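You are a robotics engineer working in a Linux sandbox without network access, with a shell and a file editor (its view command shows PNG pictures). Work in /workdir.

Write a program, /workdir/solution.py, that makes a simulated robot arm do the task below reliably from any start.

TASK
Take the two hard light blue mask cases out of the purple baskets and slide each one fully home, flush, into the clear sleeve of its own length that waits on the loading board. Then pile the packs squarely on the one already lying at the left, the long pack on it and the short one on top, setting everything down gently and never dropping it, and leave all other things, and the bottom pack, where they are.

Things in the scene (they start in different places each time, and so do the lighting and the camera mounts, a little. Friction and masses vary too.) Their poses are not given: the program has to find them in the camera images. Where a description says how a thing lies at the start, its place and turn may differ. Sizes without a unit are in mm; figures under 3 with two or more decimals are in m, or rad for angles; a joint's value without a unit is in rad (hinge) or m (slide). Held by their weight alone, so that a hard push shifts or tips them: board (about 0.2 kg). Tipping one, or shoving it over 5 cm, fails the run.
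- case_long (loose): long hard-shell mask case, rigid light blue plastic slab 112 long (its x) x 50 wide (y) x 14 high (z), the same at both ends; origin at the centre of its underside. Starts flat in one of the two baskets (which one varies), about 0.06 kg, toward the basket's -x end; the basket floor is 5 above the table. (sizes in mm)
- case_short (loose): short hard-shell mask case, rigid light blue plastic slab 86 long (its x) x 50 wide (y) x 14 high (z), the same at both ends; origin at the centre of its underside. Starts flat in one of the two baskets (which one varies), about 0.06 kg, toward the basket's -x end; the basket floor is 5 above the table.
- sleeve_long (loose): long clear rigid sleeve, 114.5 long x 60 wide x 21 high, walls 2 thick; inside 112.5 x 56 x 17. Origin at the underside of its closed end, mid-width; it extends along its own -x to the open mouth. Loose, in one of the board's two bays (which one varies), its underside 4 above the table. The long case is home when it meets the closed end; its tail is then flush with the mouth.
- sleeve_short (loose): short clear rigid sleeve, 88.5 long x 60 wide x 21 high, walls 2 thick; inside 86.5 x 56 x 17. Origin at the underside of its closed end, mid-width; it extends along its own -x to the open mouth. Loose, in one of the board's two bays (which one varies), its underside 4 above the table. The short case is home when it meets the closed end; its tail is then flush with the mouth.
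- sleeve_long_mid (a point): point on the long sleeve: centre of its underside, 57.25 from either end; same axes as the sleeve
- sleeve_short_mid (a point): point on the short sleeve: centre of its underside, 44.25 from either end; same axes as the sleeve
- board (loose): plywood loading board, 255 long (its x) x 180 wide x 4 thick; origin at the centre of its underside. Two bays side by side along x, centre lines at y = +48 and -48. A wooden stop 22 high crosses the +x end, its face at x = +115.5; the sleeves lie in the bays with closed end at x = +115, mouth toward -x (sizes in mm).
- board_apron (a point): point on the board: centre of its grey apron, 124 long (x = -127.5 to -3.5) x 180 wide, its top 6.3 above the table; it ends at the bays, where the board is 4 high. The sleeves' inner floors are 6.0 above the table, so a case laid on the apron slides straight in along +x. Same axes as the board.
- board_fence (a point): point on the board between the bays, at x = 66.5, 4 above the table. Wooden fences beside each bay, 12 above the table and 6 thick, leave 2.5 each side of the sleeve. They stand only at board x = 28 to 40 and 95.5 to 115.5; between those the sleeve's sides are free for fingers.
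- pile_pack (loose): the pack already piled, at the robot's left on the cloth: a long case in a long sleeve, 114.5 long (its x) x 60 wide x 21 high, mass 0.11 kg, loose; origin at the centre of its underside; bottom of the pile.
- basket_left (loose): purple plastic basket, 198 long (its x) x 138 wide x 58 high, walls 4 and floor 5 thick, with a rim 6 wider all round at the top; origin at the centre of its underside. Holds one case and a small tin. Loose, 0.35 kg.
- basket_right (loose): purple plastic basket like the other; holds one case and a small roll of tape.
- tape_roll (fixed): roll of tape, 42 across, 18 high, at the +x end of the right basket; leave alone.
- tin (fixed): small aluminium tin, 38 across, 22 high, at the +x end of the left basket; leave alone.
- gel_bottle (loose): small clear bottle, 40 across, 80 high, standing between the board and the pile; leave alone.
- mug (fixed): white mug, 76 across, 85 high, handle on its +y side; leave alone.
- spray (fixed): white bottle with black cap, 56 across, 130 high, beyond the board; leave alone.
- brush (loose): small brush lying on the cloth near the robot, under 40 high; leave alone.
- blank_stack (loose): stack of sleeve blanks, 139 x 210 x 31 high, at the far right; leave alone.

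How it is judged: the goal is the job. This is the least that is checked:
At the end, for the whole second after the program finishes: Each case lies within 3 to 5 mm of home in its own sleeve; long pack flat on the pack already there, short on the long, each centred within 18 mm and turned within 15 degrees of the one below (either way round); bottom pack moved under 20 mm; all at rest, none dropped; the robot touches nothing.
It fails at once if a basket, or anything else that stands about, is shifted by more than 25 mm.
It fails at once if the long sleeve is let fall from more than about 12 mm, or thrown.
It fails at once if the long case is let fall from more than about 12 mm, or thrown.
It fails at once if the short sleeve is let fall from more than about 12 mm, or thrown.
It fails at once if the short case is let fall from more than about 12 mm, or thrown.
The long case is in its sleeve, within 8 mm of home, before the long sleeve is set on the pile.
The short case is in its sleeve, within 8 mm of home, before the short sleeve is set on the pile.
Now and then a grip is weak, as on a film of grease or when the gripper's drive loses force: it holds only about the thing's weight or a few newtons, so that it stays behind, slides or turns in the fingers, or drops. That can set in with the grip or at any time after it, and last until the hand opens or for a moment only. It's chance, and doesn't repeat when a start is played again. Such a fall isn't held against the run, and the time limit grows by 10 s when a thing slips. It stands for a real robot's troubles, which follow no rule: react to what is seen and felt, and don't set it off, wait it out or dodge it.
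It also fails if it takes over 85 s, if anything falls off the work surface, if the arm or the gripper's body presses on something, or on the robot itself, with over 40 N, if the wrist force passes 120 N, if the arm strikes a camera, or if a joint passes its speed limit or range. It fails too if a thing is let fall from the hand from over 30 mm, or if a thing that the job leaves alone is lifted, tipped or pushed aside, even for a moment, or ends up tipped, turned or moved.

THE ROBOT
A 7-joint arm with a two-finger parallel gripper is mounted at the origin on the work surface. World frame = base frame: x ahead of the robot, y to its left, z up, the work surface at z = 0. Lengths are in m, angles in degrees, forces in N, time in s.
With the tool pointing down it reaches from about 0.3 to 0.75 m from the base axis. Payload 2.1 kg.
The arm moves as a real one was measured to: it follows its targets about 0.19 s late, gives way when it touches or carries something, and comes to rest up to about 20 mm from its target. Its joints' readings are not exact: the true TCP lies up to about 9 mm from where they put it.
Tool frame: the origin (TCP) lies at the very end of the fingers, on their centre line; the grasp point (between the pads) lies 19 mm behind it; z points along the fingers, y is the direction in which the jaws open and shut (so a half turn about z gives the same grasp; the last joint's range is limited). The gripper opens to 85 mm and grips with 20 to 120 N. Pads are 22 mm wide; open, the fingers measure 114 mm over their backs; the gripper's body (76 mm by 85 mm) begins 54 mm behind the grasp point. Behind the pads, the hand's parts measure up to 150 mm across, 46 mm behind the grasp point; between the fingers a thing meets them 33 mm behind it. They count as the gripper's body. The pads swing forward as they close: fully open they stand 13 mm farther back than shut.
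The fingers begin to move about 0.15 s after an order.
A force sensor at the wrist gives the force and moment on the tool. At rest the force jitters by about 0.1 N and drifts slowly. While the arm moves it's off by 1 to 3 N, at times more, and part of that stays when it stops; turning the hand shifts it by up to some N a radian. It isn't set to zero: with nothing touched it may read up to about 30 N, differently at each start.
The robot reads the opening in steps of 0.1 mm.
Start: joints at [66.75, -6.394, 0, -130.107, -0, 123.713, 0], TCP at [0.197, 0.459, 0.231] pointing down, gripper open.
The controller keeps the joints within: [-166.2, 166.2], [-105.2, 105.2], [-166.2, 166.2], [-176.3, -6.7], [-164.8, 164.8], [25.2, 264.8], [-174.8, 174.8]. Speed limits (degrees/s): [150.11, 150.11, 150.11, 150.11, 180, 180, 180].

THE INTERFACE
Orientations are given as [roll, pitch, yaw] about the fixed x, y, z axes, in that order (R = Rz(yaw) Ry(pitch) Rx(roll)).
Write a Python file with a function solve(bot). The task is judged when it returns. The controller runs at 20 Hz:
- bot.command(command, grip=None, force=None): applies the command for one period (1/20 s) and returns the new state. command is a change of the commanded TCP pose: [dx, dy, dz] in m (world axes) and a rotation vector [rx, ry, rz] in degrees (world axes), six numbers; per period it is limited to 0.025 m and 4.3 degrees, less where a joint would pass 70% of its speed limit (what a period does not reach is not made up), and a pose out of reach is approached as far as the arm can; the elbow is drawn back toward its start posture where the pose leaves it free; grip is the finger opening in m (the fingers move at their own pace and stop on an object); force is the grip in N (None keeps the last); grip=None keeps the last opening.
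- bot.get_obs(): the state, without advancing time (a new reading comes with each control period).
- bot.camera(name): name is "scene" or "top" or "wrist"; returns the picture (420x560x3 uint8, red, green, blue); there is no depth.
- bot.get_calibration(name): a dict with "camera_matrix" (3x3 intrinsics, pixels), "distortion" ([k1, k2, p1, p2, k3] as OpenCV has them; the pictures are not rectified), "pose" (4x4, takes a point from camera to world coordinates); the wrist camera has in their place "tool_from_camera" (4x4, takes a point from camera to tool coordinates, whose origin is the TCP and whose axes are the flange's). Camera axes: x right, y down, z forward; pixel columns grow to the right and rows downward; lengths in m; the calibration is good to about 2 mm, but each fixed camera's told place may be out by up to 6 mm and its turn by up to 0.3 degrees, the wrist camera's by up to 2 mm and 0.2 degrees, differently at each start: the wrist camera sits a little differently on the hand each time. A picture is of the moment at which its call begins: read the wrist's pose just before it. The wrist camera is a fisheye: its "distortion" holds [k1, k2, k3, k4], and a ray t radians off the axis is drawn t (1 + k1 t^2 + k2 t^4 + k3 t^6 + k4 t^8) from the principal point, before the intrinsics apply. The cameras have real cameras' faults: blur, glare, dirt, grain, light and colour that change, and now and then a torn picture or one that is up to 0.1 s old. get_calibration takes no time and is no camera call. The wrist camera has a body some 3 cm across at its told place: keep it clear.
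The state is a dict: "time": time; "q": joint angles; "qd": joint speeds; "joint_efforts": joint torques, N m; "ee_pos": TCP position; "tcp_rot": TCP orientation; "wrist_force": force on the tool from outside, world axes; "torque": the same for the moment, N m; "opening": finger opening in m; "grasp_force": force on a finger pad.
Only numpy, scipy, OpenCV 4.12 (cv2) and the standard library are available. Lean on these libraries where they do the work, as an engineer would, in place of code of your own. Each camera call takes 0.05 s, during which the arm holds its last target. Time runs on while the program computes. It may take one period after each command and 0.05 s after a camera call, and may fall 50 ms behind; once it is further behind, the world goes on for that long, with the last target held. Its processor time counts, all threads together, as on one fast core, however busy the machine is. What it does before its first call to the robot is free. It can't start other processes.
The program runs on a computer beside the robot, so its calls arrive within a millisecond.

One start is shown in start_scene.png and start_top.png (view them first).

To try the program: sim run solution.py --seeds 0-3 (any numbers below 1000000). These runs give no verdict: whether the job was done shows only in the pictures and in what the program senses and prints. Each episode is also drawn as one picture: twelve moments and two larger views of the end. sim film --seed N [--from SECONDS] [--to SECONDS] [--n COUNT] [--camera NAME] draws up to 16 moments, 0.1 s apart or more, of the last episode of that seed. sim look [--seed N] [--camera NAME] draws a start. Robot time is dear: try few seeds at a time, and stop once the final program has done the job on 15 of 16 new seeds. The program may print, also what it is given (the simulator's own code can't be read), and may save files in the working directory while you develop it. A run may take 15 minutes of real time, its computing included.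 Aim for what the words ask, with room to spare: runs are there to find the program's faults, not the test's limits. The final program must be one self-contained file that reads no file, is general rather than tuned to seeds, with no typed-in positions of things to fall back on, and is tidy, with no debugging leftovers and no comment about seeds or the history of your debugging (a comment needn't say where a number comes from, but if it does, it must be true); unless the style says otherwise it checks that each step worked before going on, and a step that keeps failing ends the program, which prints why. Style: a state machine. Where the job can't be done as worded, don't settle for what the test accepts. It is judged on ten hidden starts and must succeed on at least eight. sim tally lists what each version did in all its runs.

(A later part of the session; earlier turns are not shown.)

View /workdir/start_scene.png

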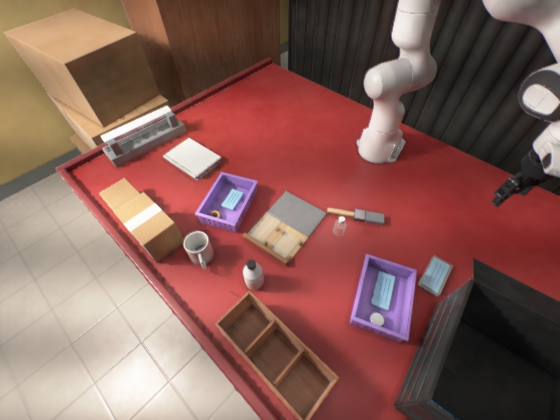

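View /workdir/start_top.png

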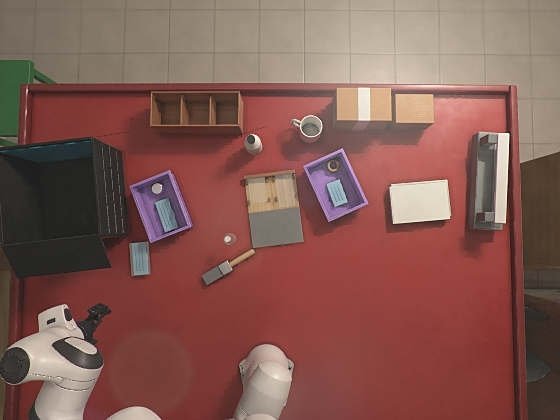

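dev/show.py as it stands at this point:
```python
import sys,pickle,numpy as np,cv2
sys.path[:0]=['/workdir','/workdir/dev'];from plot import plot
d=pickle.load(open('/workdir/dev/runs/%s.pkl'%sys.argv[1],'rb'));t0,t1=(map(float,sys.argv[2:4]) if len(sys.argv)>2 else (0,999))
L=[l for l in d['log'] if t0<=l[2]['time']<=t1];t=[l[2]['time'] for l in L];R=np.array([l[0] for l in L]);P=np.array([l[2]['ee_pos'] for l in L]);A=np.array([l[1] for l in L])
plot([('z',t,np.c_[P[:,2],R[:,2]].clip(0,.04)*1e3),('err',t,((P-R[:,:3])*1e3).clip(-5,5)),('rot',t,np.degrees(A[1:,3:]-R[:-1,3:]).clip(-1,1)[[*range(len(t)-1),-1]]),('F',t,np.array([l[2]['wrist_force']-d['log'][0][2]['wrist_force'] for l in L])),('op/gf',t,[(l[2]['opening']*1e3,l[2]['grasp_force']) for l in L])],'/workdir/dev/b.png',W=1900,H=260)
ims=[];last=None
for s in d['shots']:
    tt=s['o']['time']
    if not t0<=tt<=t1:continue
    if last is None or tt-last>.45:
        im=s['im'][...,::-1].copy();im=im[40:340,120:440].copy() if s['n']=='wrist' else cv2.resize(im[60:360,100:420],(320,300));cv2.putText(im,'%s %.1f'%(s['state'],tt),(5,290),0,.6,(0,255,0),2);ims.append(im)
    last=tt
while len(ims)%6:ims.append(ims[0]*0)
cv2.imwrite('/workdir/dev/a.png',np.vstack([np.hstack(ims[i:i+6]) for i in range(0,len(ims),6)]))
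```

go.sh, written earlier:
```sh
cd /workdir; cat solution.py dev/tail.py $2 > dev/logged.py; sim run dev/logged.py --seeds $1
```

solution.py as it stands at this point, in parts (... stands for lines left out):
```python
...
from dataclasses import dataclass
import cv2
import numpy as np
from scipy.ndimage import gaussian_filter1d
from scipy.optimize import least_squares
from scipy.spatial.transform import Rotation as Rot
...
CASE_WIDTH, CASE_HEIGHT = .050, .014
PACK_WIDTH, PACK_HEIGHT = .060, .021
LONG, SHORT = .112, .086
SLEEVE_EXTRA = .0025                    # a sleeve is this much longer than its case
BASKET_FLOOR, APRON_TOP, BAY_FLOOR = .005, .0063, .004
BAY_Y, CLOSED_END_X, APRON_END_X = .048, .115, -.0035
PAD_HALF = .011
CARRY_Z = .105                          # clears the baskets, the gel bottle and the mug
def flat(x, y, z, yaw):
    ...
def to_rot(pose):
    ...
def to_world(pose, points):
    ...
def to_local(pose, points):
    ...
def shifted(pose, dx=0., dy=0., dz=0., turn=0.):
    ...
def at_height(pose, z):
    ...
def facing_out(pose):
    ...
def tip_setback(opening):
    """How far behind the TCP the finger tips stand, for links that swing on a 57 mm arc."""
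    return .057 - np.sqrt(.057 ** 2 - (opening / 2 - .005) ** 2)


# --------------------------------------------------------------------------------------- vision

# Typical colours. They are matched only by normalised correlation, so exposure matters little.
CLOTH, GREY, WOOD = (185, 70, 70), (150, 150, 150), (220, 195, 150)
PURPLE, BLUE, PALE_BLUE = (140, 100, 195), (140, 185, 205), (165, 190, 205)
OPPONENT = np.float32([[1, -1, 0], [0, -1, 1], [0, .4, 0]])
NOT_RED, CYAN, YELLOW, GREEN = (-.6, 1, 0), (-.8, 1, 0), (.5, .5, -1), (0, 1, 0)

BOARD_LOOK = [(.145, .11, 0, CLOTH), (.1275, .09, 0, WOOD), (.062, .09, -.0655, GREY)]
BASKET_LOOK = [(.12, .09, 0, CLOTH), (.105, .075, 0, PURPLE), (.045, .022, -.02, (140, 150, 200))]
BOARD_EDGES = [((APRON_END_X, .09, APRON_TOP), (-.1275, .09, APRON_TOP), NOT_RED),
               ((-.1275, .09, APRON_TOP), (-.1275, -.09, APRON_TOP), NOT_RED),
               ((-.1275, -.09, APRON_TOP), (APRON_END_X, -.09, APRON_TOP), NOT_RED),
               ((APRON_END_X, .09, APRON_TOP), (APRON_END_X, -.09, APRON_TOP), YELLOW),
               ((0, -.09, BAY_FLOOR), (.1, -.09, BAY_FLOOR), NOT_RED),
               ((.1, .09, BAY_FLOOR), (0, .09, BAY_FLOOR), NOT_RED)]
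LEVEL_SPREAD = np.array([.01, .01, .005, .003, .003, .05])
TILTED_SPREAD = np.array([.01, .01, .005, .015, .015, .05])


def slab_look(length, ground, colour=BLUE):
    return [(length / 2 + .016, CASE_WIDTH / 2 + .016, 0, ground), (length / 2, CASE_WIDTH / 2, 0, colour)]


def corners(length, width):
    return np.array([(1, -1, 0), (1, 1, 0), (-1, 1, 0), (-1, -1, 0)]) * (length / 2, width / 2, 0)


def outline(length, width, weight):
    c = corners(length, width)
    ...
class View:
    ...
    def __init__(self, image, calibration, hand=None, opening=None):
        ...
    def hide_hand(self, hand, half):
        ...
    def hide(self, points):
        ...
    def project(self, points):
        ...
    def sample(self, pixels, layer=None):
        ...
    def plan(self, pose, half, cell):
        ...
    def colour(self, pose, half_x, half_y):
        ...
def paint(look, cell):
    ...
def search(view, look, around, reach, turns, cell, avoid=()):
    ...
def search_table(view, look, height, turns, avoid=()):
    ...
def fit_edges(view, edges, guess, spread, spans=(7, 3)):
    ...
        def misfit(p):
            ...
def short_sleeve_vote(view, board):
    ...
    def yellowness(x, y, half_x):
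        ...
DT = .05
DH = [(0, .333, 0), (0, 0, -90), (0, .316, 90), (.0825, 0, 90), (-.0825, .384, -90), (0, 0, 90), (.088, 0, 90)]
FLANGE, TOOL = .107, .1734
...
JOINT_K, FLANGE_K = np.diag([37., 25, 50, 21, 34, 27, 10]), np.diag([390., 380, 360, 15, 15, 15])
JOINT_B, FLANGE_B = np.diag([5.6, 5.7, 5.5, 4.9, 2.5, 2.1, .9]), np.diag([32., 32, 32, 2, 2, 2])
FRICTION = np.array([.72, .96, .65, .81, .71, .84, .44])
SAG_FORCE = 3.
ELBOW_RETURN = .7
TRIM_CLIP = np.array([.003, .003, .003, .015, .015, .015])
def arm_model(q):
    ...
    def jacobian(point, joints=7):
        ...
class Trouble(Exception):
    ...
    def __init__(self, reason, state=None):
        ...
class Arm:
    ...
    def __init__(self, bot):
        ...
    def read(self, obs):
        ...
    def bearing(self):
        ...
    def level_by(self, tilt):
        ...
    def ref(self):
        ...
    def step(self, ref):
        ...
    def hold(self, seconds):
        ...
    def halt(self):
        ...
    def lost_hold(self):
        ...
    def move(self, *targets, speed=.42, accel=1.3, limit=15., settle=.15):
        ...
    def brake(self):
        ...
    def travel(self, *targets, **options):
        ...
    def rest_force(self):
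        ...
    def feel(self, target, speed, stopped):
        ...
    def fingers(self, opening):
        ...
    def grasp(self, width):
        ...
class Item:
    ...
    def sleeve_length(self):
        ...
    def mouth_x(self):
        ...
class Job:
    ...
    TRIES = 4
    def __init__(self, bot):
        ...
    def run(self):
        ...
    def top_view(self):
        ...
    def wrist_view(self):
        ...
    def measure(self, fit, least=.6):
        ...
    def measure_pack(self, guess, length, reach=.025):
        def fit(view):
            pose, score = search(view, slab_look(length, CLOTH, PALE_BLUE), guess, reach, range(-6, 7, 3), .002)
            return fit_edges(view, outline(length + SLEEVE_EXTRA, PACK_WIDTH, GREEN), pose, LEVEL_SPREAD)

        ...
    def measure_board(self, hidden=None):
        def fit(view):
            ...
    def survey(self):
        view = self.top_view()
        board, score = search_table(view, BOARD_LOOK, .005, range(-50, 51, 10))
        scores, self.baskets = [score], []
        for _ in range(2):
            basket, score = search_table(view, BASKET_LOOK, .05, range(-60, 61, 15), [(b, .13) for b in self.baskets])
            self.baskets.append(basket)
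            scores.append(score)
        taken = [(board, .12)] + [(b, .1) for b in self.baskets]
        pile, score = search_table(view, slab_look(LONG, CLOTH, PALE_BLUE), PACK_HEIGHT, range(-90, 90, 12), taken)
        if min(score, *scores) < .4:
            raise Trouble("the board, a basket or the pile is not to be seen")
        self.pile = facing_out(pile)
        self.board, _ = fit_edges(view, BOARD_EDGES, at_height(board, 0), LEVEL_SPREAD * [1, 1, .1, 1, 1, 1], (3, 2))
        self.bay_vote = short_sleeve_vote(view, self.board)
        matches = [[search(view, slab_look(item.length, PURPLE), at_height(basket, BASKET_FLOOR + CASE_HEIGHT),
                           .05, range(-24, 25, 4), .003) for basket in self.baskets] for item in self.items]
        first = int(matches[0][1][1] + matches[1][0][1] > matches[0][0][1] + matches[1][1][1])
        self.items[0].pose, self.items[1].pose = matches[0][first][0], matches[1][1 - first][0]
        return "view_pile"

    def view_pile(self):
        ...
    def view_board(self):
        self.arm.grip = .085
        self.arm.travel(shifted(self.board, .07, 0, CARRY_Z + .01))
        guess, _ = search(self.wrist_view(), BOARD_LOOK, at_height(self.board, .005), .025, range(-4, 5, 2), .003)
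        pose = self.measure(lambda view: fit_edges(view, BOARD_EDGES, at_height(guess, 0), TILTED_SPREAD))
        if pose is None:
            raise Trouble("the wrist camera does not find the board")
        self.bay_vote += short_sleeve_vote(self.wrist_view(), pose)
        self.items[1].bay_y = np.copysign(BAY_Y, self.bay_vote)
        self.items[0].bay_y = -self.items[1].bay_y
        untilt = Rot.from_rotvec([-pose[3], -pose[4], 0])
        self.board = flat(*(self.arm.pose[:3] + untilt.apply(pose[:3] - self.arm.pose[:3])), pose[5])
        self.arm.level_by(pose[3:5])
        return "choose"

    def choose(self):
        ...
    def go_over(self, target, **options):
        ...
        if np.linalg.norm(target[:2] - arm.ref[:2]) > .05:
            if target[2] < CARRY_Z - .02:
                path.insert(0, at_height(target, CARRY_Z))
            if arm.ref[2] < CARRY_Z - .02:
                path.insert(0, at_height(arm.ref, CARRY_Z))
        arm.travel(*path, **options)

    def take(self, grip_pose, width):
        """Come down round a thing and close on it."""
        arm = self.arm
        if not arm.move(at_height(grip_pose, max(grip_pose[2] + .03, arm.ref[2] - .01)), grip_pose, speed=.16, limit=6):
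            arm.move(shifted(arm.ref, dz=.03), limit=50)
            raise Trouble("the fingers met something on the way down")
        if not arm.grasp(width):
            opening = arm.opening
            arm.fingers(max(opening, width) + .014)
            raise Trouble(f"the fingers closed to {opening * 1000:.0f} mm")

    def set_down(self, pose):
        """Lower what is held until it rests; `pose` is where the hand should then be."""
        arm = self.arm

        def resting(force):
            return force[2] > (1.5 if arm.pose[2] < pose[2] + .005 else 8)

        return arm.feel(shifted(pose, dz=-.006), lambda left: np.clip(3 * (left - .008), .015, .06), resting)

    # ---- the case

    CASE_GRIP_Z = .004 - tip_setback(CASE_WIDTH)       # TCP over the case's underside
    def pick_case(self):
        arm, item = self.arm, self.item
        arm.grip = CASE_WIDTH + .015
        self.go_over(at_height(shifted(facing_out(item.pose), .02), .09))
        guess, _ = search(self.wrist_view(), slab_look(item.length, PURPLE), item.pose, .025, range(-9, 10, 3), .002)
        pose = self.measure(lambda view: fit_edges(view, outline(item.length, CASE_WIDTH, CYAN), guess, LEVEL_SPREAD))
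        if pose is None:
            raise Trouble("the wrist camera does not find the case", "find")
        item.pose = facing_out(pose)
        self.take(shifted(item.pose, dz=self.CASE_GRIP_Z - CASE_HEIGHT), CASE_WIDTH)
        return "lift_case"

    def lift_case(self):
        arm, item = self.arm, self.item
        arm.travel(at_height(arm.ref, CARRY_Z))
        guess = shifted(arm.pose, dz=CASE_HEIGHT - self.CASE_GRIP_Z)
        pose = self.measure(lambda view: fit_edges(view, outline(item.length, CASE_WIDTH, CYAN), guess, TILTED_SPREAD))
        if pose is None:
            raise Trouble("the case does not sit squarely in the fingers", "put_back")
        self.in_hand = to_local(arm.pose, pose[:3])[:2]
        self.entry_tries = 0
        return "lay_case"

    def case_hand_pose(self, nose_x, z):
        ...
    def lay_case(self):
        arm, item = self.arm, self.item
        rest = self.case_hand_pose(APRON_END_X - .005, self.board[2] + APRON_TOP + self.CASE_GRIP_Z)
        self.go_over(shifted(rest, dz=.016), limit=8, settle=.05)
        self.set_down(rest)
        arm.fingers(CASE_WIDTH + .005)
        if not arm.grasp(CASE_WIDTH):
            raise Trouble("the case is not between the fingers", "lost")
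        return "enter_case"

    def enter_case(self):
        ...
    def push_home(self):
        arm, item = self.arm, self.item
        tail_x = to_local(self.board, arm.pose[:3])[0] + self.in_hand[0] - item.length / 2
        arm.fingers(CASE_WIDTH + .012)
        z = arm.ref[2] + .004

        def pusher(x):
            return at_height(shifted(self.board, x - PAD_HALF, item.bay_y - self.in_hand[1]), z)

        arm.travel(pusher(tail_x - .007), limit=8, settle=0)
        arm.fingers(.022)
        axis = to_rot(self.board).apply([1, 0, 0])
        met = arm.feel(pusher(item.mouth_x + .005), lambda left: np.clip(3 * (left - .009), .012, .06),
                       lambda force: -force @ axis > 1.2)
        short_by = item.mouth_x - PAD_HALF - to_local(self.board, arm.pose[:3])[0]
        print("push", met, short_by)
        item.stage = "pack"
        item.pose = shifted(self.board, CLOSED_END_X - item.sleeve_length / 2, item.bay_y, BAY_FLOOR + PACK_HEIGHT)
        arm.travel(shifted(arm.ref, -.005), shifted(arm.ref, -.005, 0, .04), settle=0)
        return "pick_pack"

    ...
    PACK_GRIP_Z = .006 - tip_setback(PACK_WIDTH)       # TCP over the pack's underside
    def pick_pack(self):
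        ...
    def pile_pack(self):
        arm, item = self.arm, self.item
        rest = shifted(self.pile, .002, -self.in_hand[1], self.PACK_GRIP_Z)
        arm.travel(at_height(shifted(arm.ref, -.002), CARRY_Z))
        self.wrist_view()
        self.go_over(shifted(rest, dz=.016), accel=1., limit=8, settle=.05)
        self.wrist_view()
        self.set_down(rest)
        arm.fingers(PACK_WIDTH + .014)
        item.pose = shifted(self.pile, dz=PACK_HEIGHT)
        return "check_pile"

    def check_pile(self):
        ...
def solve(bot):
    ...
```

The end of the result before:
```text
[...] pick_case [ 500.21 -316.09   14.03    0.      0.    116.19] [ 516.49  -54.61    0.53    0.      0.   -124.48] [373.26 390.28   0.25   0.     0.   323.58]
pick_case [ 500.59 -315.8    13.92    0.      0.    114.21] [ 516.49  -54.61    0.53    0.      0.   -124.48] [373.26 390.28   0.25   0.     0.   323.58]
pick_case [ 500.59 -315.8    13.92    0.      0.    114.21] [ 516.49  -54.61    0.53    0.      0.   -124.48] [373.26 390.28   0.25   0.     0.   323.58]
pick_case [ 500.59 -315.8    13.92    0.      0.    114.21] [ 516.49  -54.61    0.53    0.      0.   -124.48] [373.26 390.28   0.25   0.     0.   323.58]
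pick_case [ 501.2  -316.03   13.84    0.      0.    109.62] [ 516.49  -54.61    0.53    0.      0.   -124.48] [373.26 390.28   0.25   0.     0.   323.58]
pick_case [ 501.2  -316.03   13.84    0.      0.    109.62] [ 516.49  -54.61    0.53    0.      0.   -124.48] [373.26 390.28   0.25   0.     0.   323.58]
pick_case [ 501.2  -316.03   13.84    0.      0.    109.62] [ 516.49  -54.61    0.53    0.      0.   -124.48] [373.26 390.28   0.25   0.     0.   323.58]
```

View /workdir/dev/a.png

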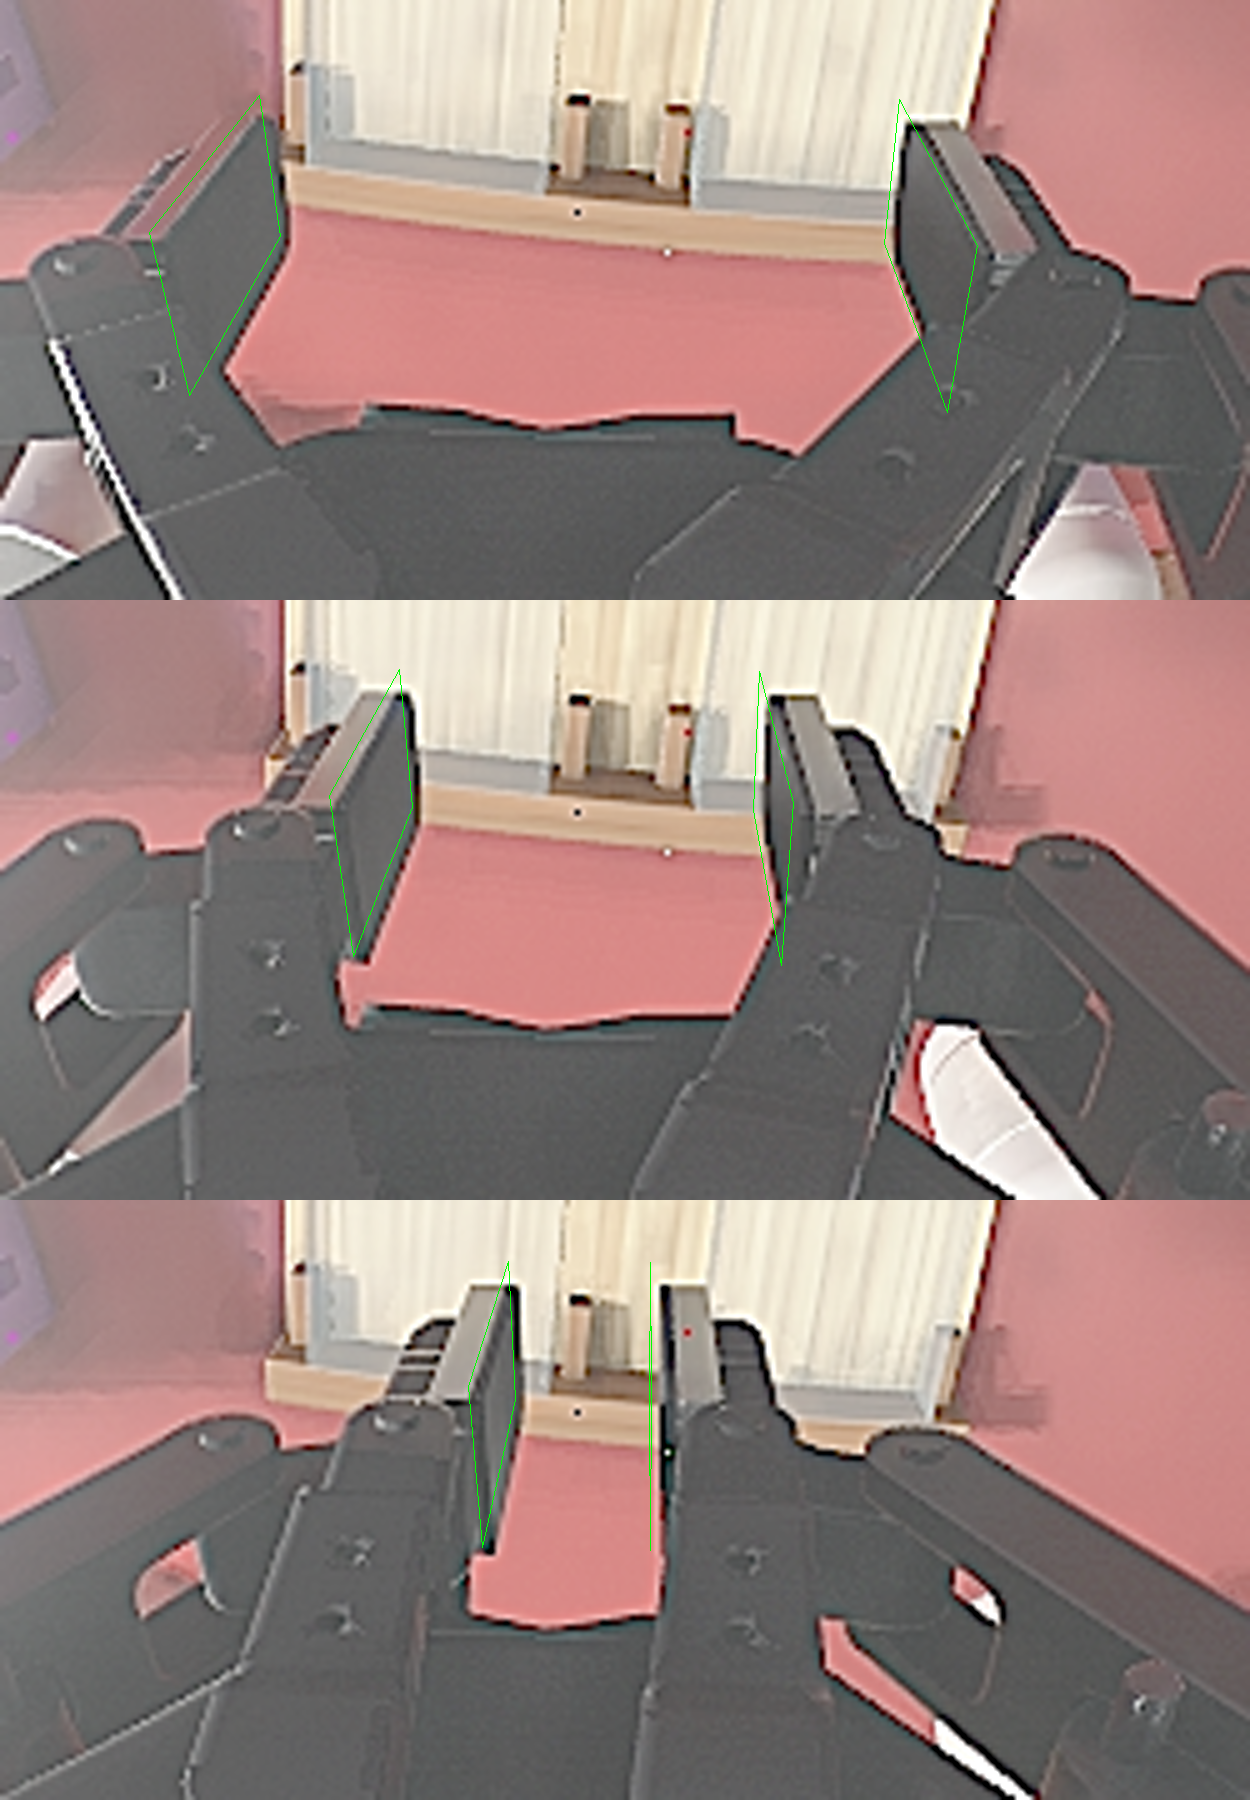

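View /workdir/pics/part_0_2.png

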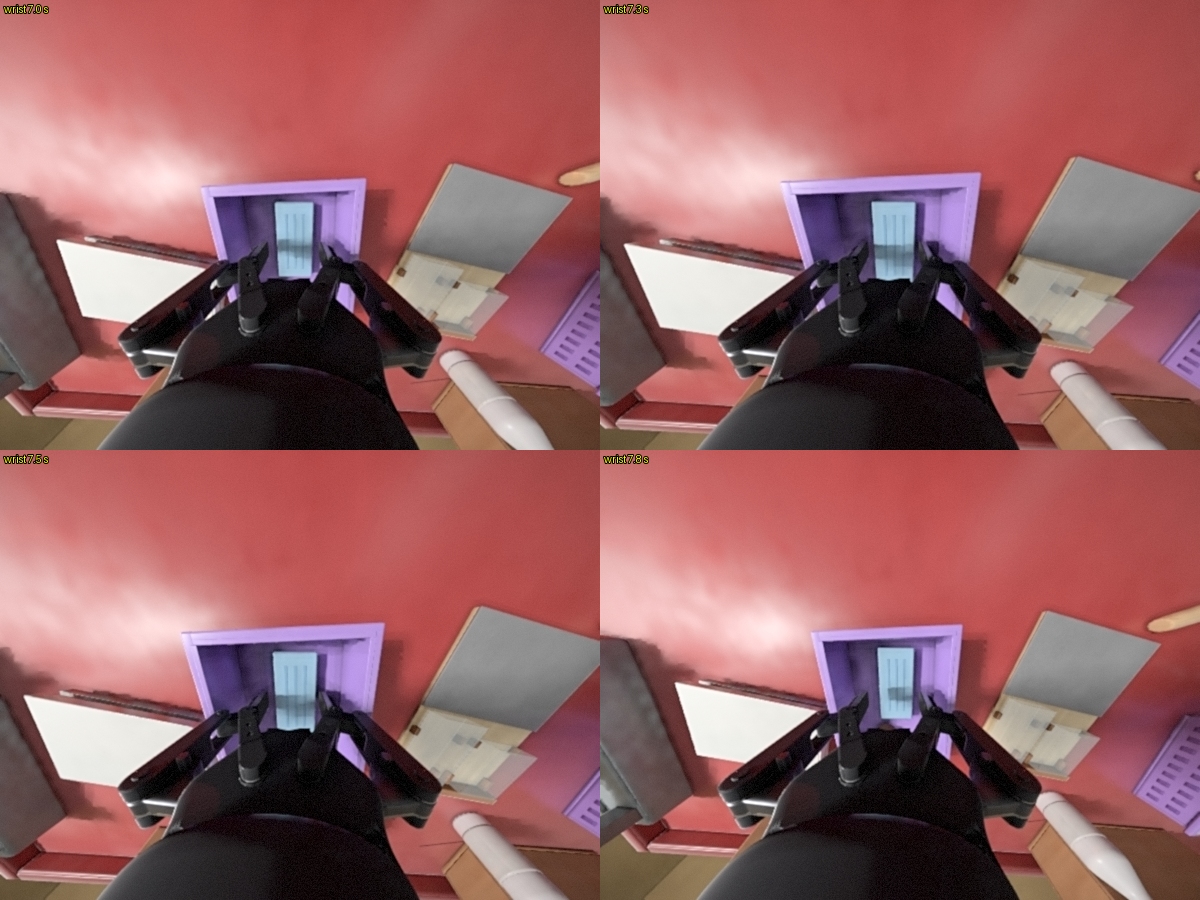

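```bash
cd /workdir; python3 - <<'E'
s=open('solution.py').read()
def rep(a,b):
    global s
    assert s.count(a)==1,a
    s=s.replace(a,b)
rep("LEVEL_SPREAD =","PLANE_SPREAD = np.array([.01, .01, .0001, .001, .001, .05])\nLEVEL_SPREAD =")
rep("def corners(","""def pack_look(length):
    return [(length / 2 + .016, PACK_WIDTH / 2 + .014, 0, CLOTH), (length / 2 + .001, PACK_WIDTH / 2, 0, HAZY_RED),
            (length / 2, CASE_WIDTH / 2, 0, PALE_BLUE)]


def corners(""")
rep("PURPLE, BLUE, PALE_BLUE = (140, 100, 195), (140, 185, 205), (165, 190, 205)","PURPLE, BLUE, PALE_BLUE, HAZY_RED = (140, 100, 195), (140, 185, 205), (165, 190, 205), (175, 125, 125)")
rep("""            pose, score = search(view, slab_look(length, CLOTH, PALE_BLUE), guess, reach, range(-6, 7, 3), .002)
            return fit_edges(view, outline(length + SLEEVE_EXTRA, PACK_WIDTH, GREEN), pose, LEVEL_SPREAD)
""","""            pose, _ = search(view, pack_look(length), guess, reach, range(-6, 7, 3), .002)
            return search(view, pack_look(length), pose, .003, np.arange(-2, 2.1, .5), .0007)
""")
rep("LEVEL_SPREAD * [1, 1, .1, 1, 1, 1]","PLANE_SPREAD")
rep("        self.arm.level_by(pose[3:5])\n","""        self.arm.level_by(pose[3:5])
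        for thing in (self.pile, *(item.pose for item in self.items)):
            thing[2] += self.board[2]
""")
rep("guess, LEVEL_SPREAD))\n        if pose is None:\n            raise Trouble(\"the wrist camera does not find the case\"","guess, PLANE_SPREAD))\n        if pose is None:\n            raise Trouble(\"the wrist camera does not find the case\"")
a=s.index("    def take(");b=s.index("    def set_down(")
s=s[:a]+'''    def take(self, grip_pose, width):
        """Come down round a thing and close on it. A basket's rim may stop the finger links a little high."""
        arm = self.arm
        near = shifted(grip_pose, dz=.007)
        arm.move(at_height(near, max(near[2] + .015, arm.ref[2] - .01)), near, speed=.16, limit=6, settle=0)
        stopped = arm.pose[2] > near[2] + .008 or arm.feel(grip_pose, lambda left: .015, lambda f: np.linalg.norm(f) > 1.5)
        if arm.pose[2] > near[2] + .002:
            arm.move(shifted(arm.ref, dz=.03), limit=50)
            raise Trouble("the fingers met something on the way down")
        if stopped:
            arm.move(shifted(arm.ref, dz=tip_setback(arm.opening) - tip_setback(width)), settle=0)
        if not arm.grasp(width):
            opening = arm.opening
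            arm.fingers(max(opening, width) + .012)
            raise Trouble(f"the fingers closed to {opening * 1000:.0f} mm")
        self.grip_z = arm.pose[2] - grip_pose[2]

'''+s[b:]
rep("CASE_WIDTH + .015","CASE_WIDTH + .012")
rep("guess = shifted(arm.pose, dz=CASE_HEIGHT - self.CASE_GRIP_Z)","guess = shifted(arm.pose, dz=CASE_HEIGHT - self.CASE_GRIP_Z - self.grip_z)")
rep("guess, TILTED_SPREAD))\n        if pose is None:\n            raise Trouble(\"the case does","guess, PLANE_SPREAD))\n        if pose is None:\n            raise Trouble(\"the case does")
rep("""        self.go_over(shifted(rest, dz=.016), limit=8, settle=.05)
        self.set_down(rest)
        arm.fingers(CASE_WIDTH + .005)
""","""        self.go_over(shifted(rest, dz=self.grip_z + .012), limit=8, settle=0)
        self.set_down(shifted(rest, dz=self.grip_z))
        print("case down", (arm.pose[2] - rest[2] - self.grip_z) * 1e3, self.grip_z * 1e3)
        arm.fingers(CASE_WIDTH + .005)
        arm.move(rest, settle=0)
""")
rep("""        self.set_down(rest)
        arm.fingers(PACK""","""        self.set_down(rest)
        print("pack down", (arm.pose[2] - rest[2]) * 1e3, self.grip_z * 1e3)
        arm.fingers(PACK""")
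open('solution.py','w').write(s)
E
sh dev/go.sh 2; python3 dev/show.py 6112
```

View /workdir/dev/b.png

View /workdir/dev/a.png

```text
seed 2: ran (52.63 s, 0.28 s of it while the program computed)
  peaks (forces smoothed over 0.04 s; joint_speed as a share of its limit): {'wrist_N': 7.47, 'joint_speed': 0.36}
  printed:
    case down -6.062083678574142 10.327546163021351
    push False -0.004779095933839685
    pack down 0.9968632167626015 1.448651259572515
    piled [  0.9   0.6   0.    0.    0.  -13.1]
    case down -4.80808502296898 2.0660272367599846
    push False -0.00491881704355477
    pack down 0.40972956951482176 1.6179043849982553
    piled [ -0.5   1.    0.    0.    0.  -17.5]
    Both packs are piled, at 51.2 s.
    tag 6112 vote 0.091 tilt [-0.8 -0.3] in_hand [-1.1  0.4]
    survey@0.0 view_pile@0.3 view_board@1.9 choose@4.5 pick_case@4.5 lift_case@8.0 lay_case@9.2 enter_case@12.8 push_home@14.8 pick_pack@19.6 pile_pack@22.1 check_pile@27.1 choose@28.2 pick_case@28.2 lift_case@31.7 lay_case@32.7 enter_case@36.5 push_home@38.5 pick_pack@43.0 pile_pack@45.5 check_pile@50.2 choose@51.2
seed 2 drawn, picture: /workdir/pics/film_6_2.png
1 run
```

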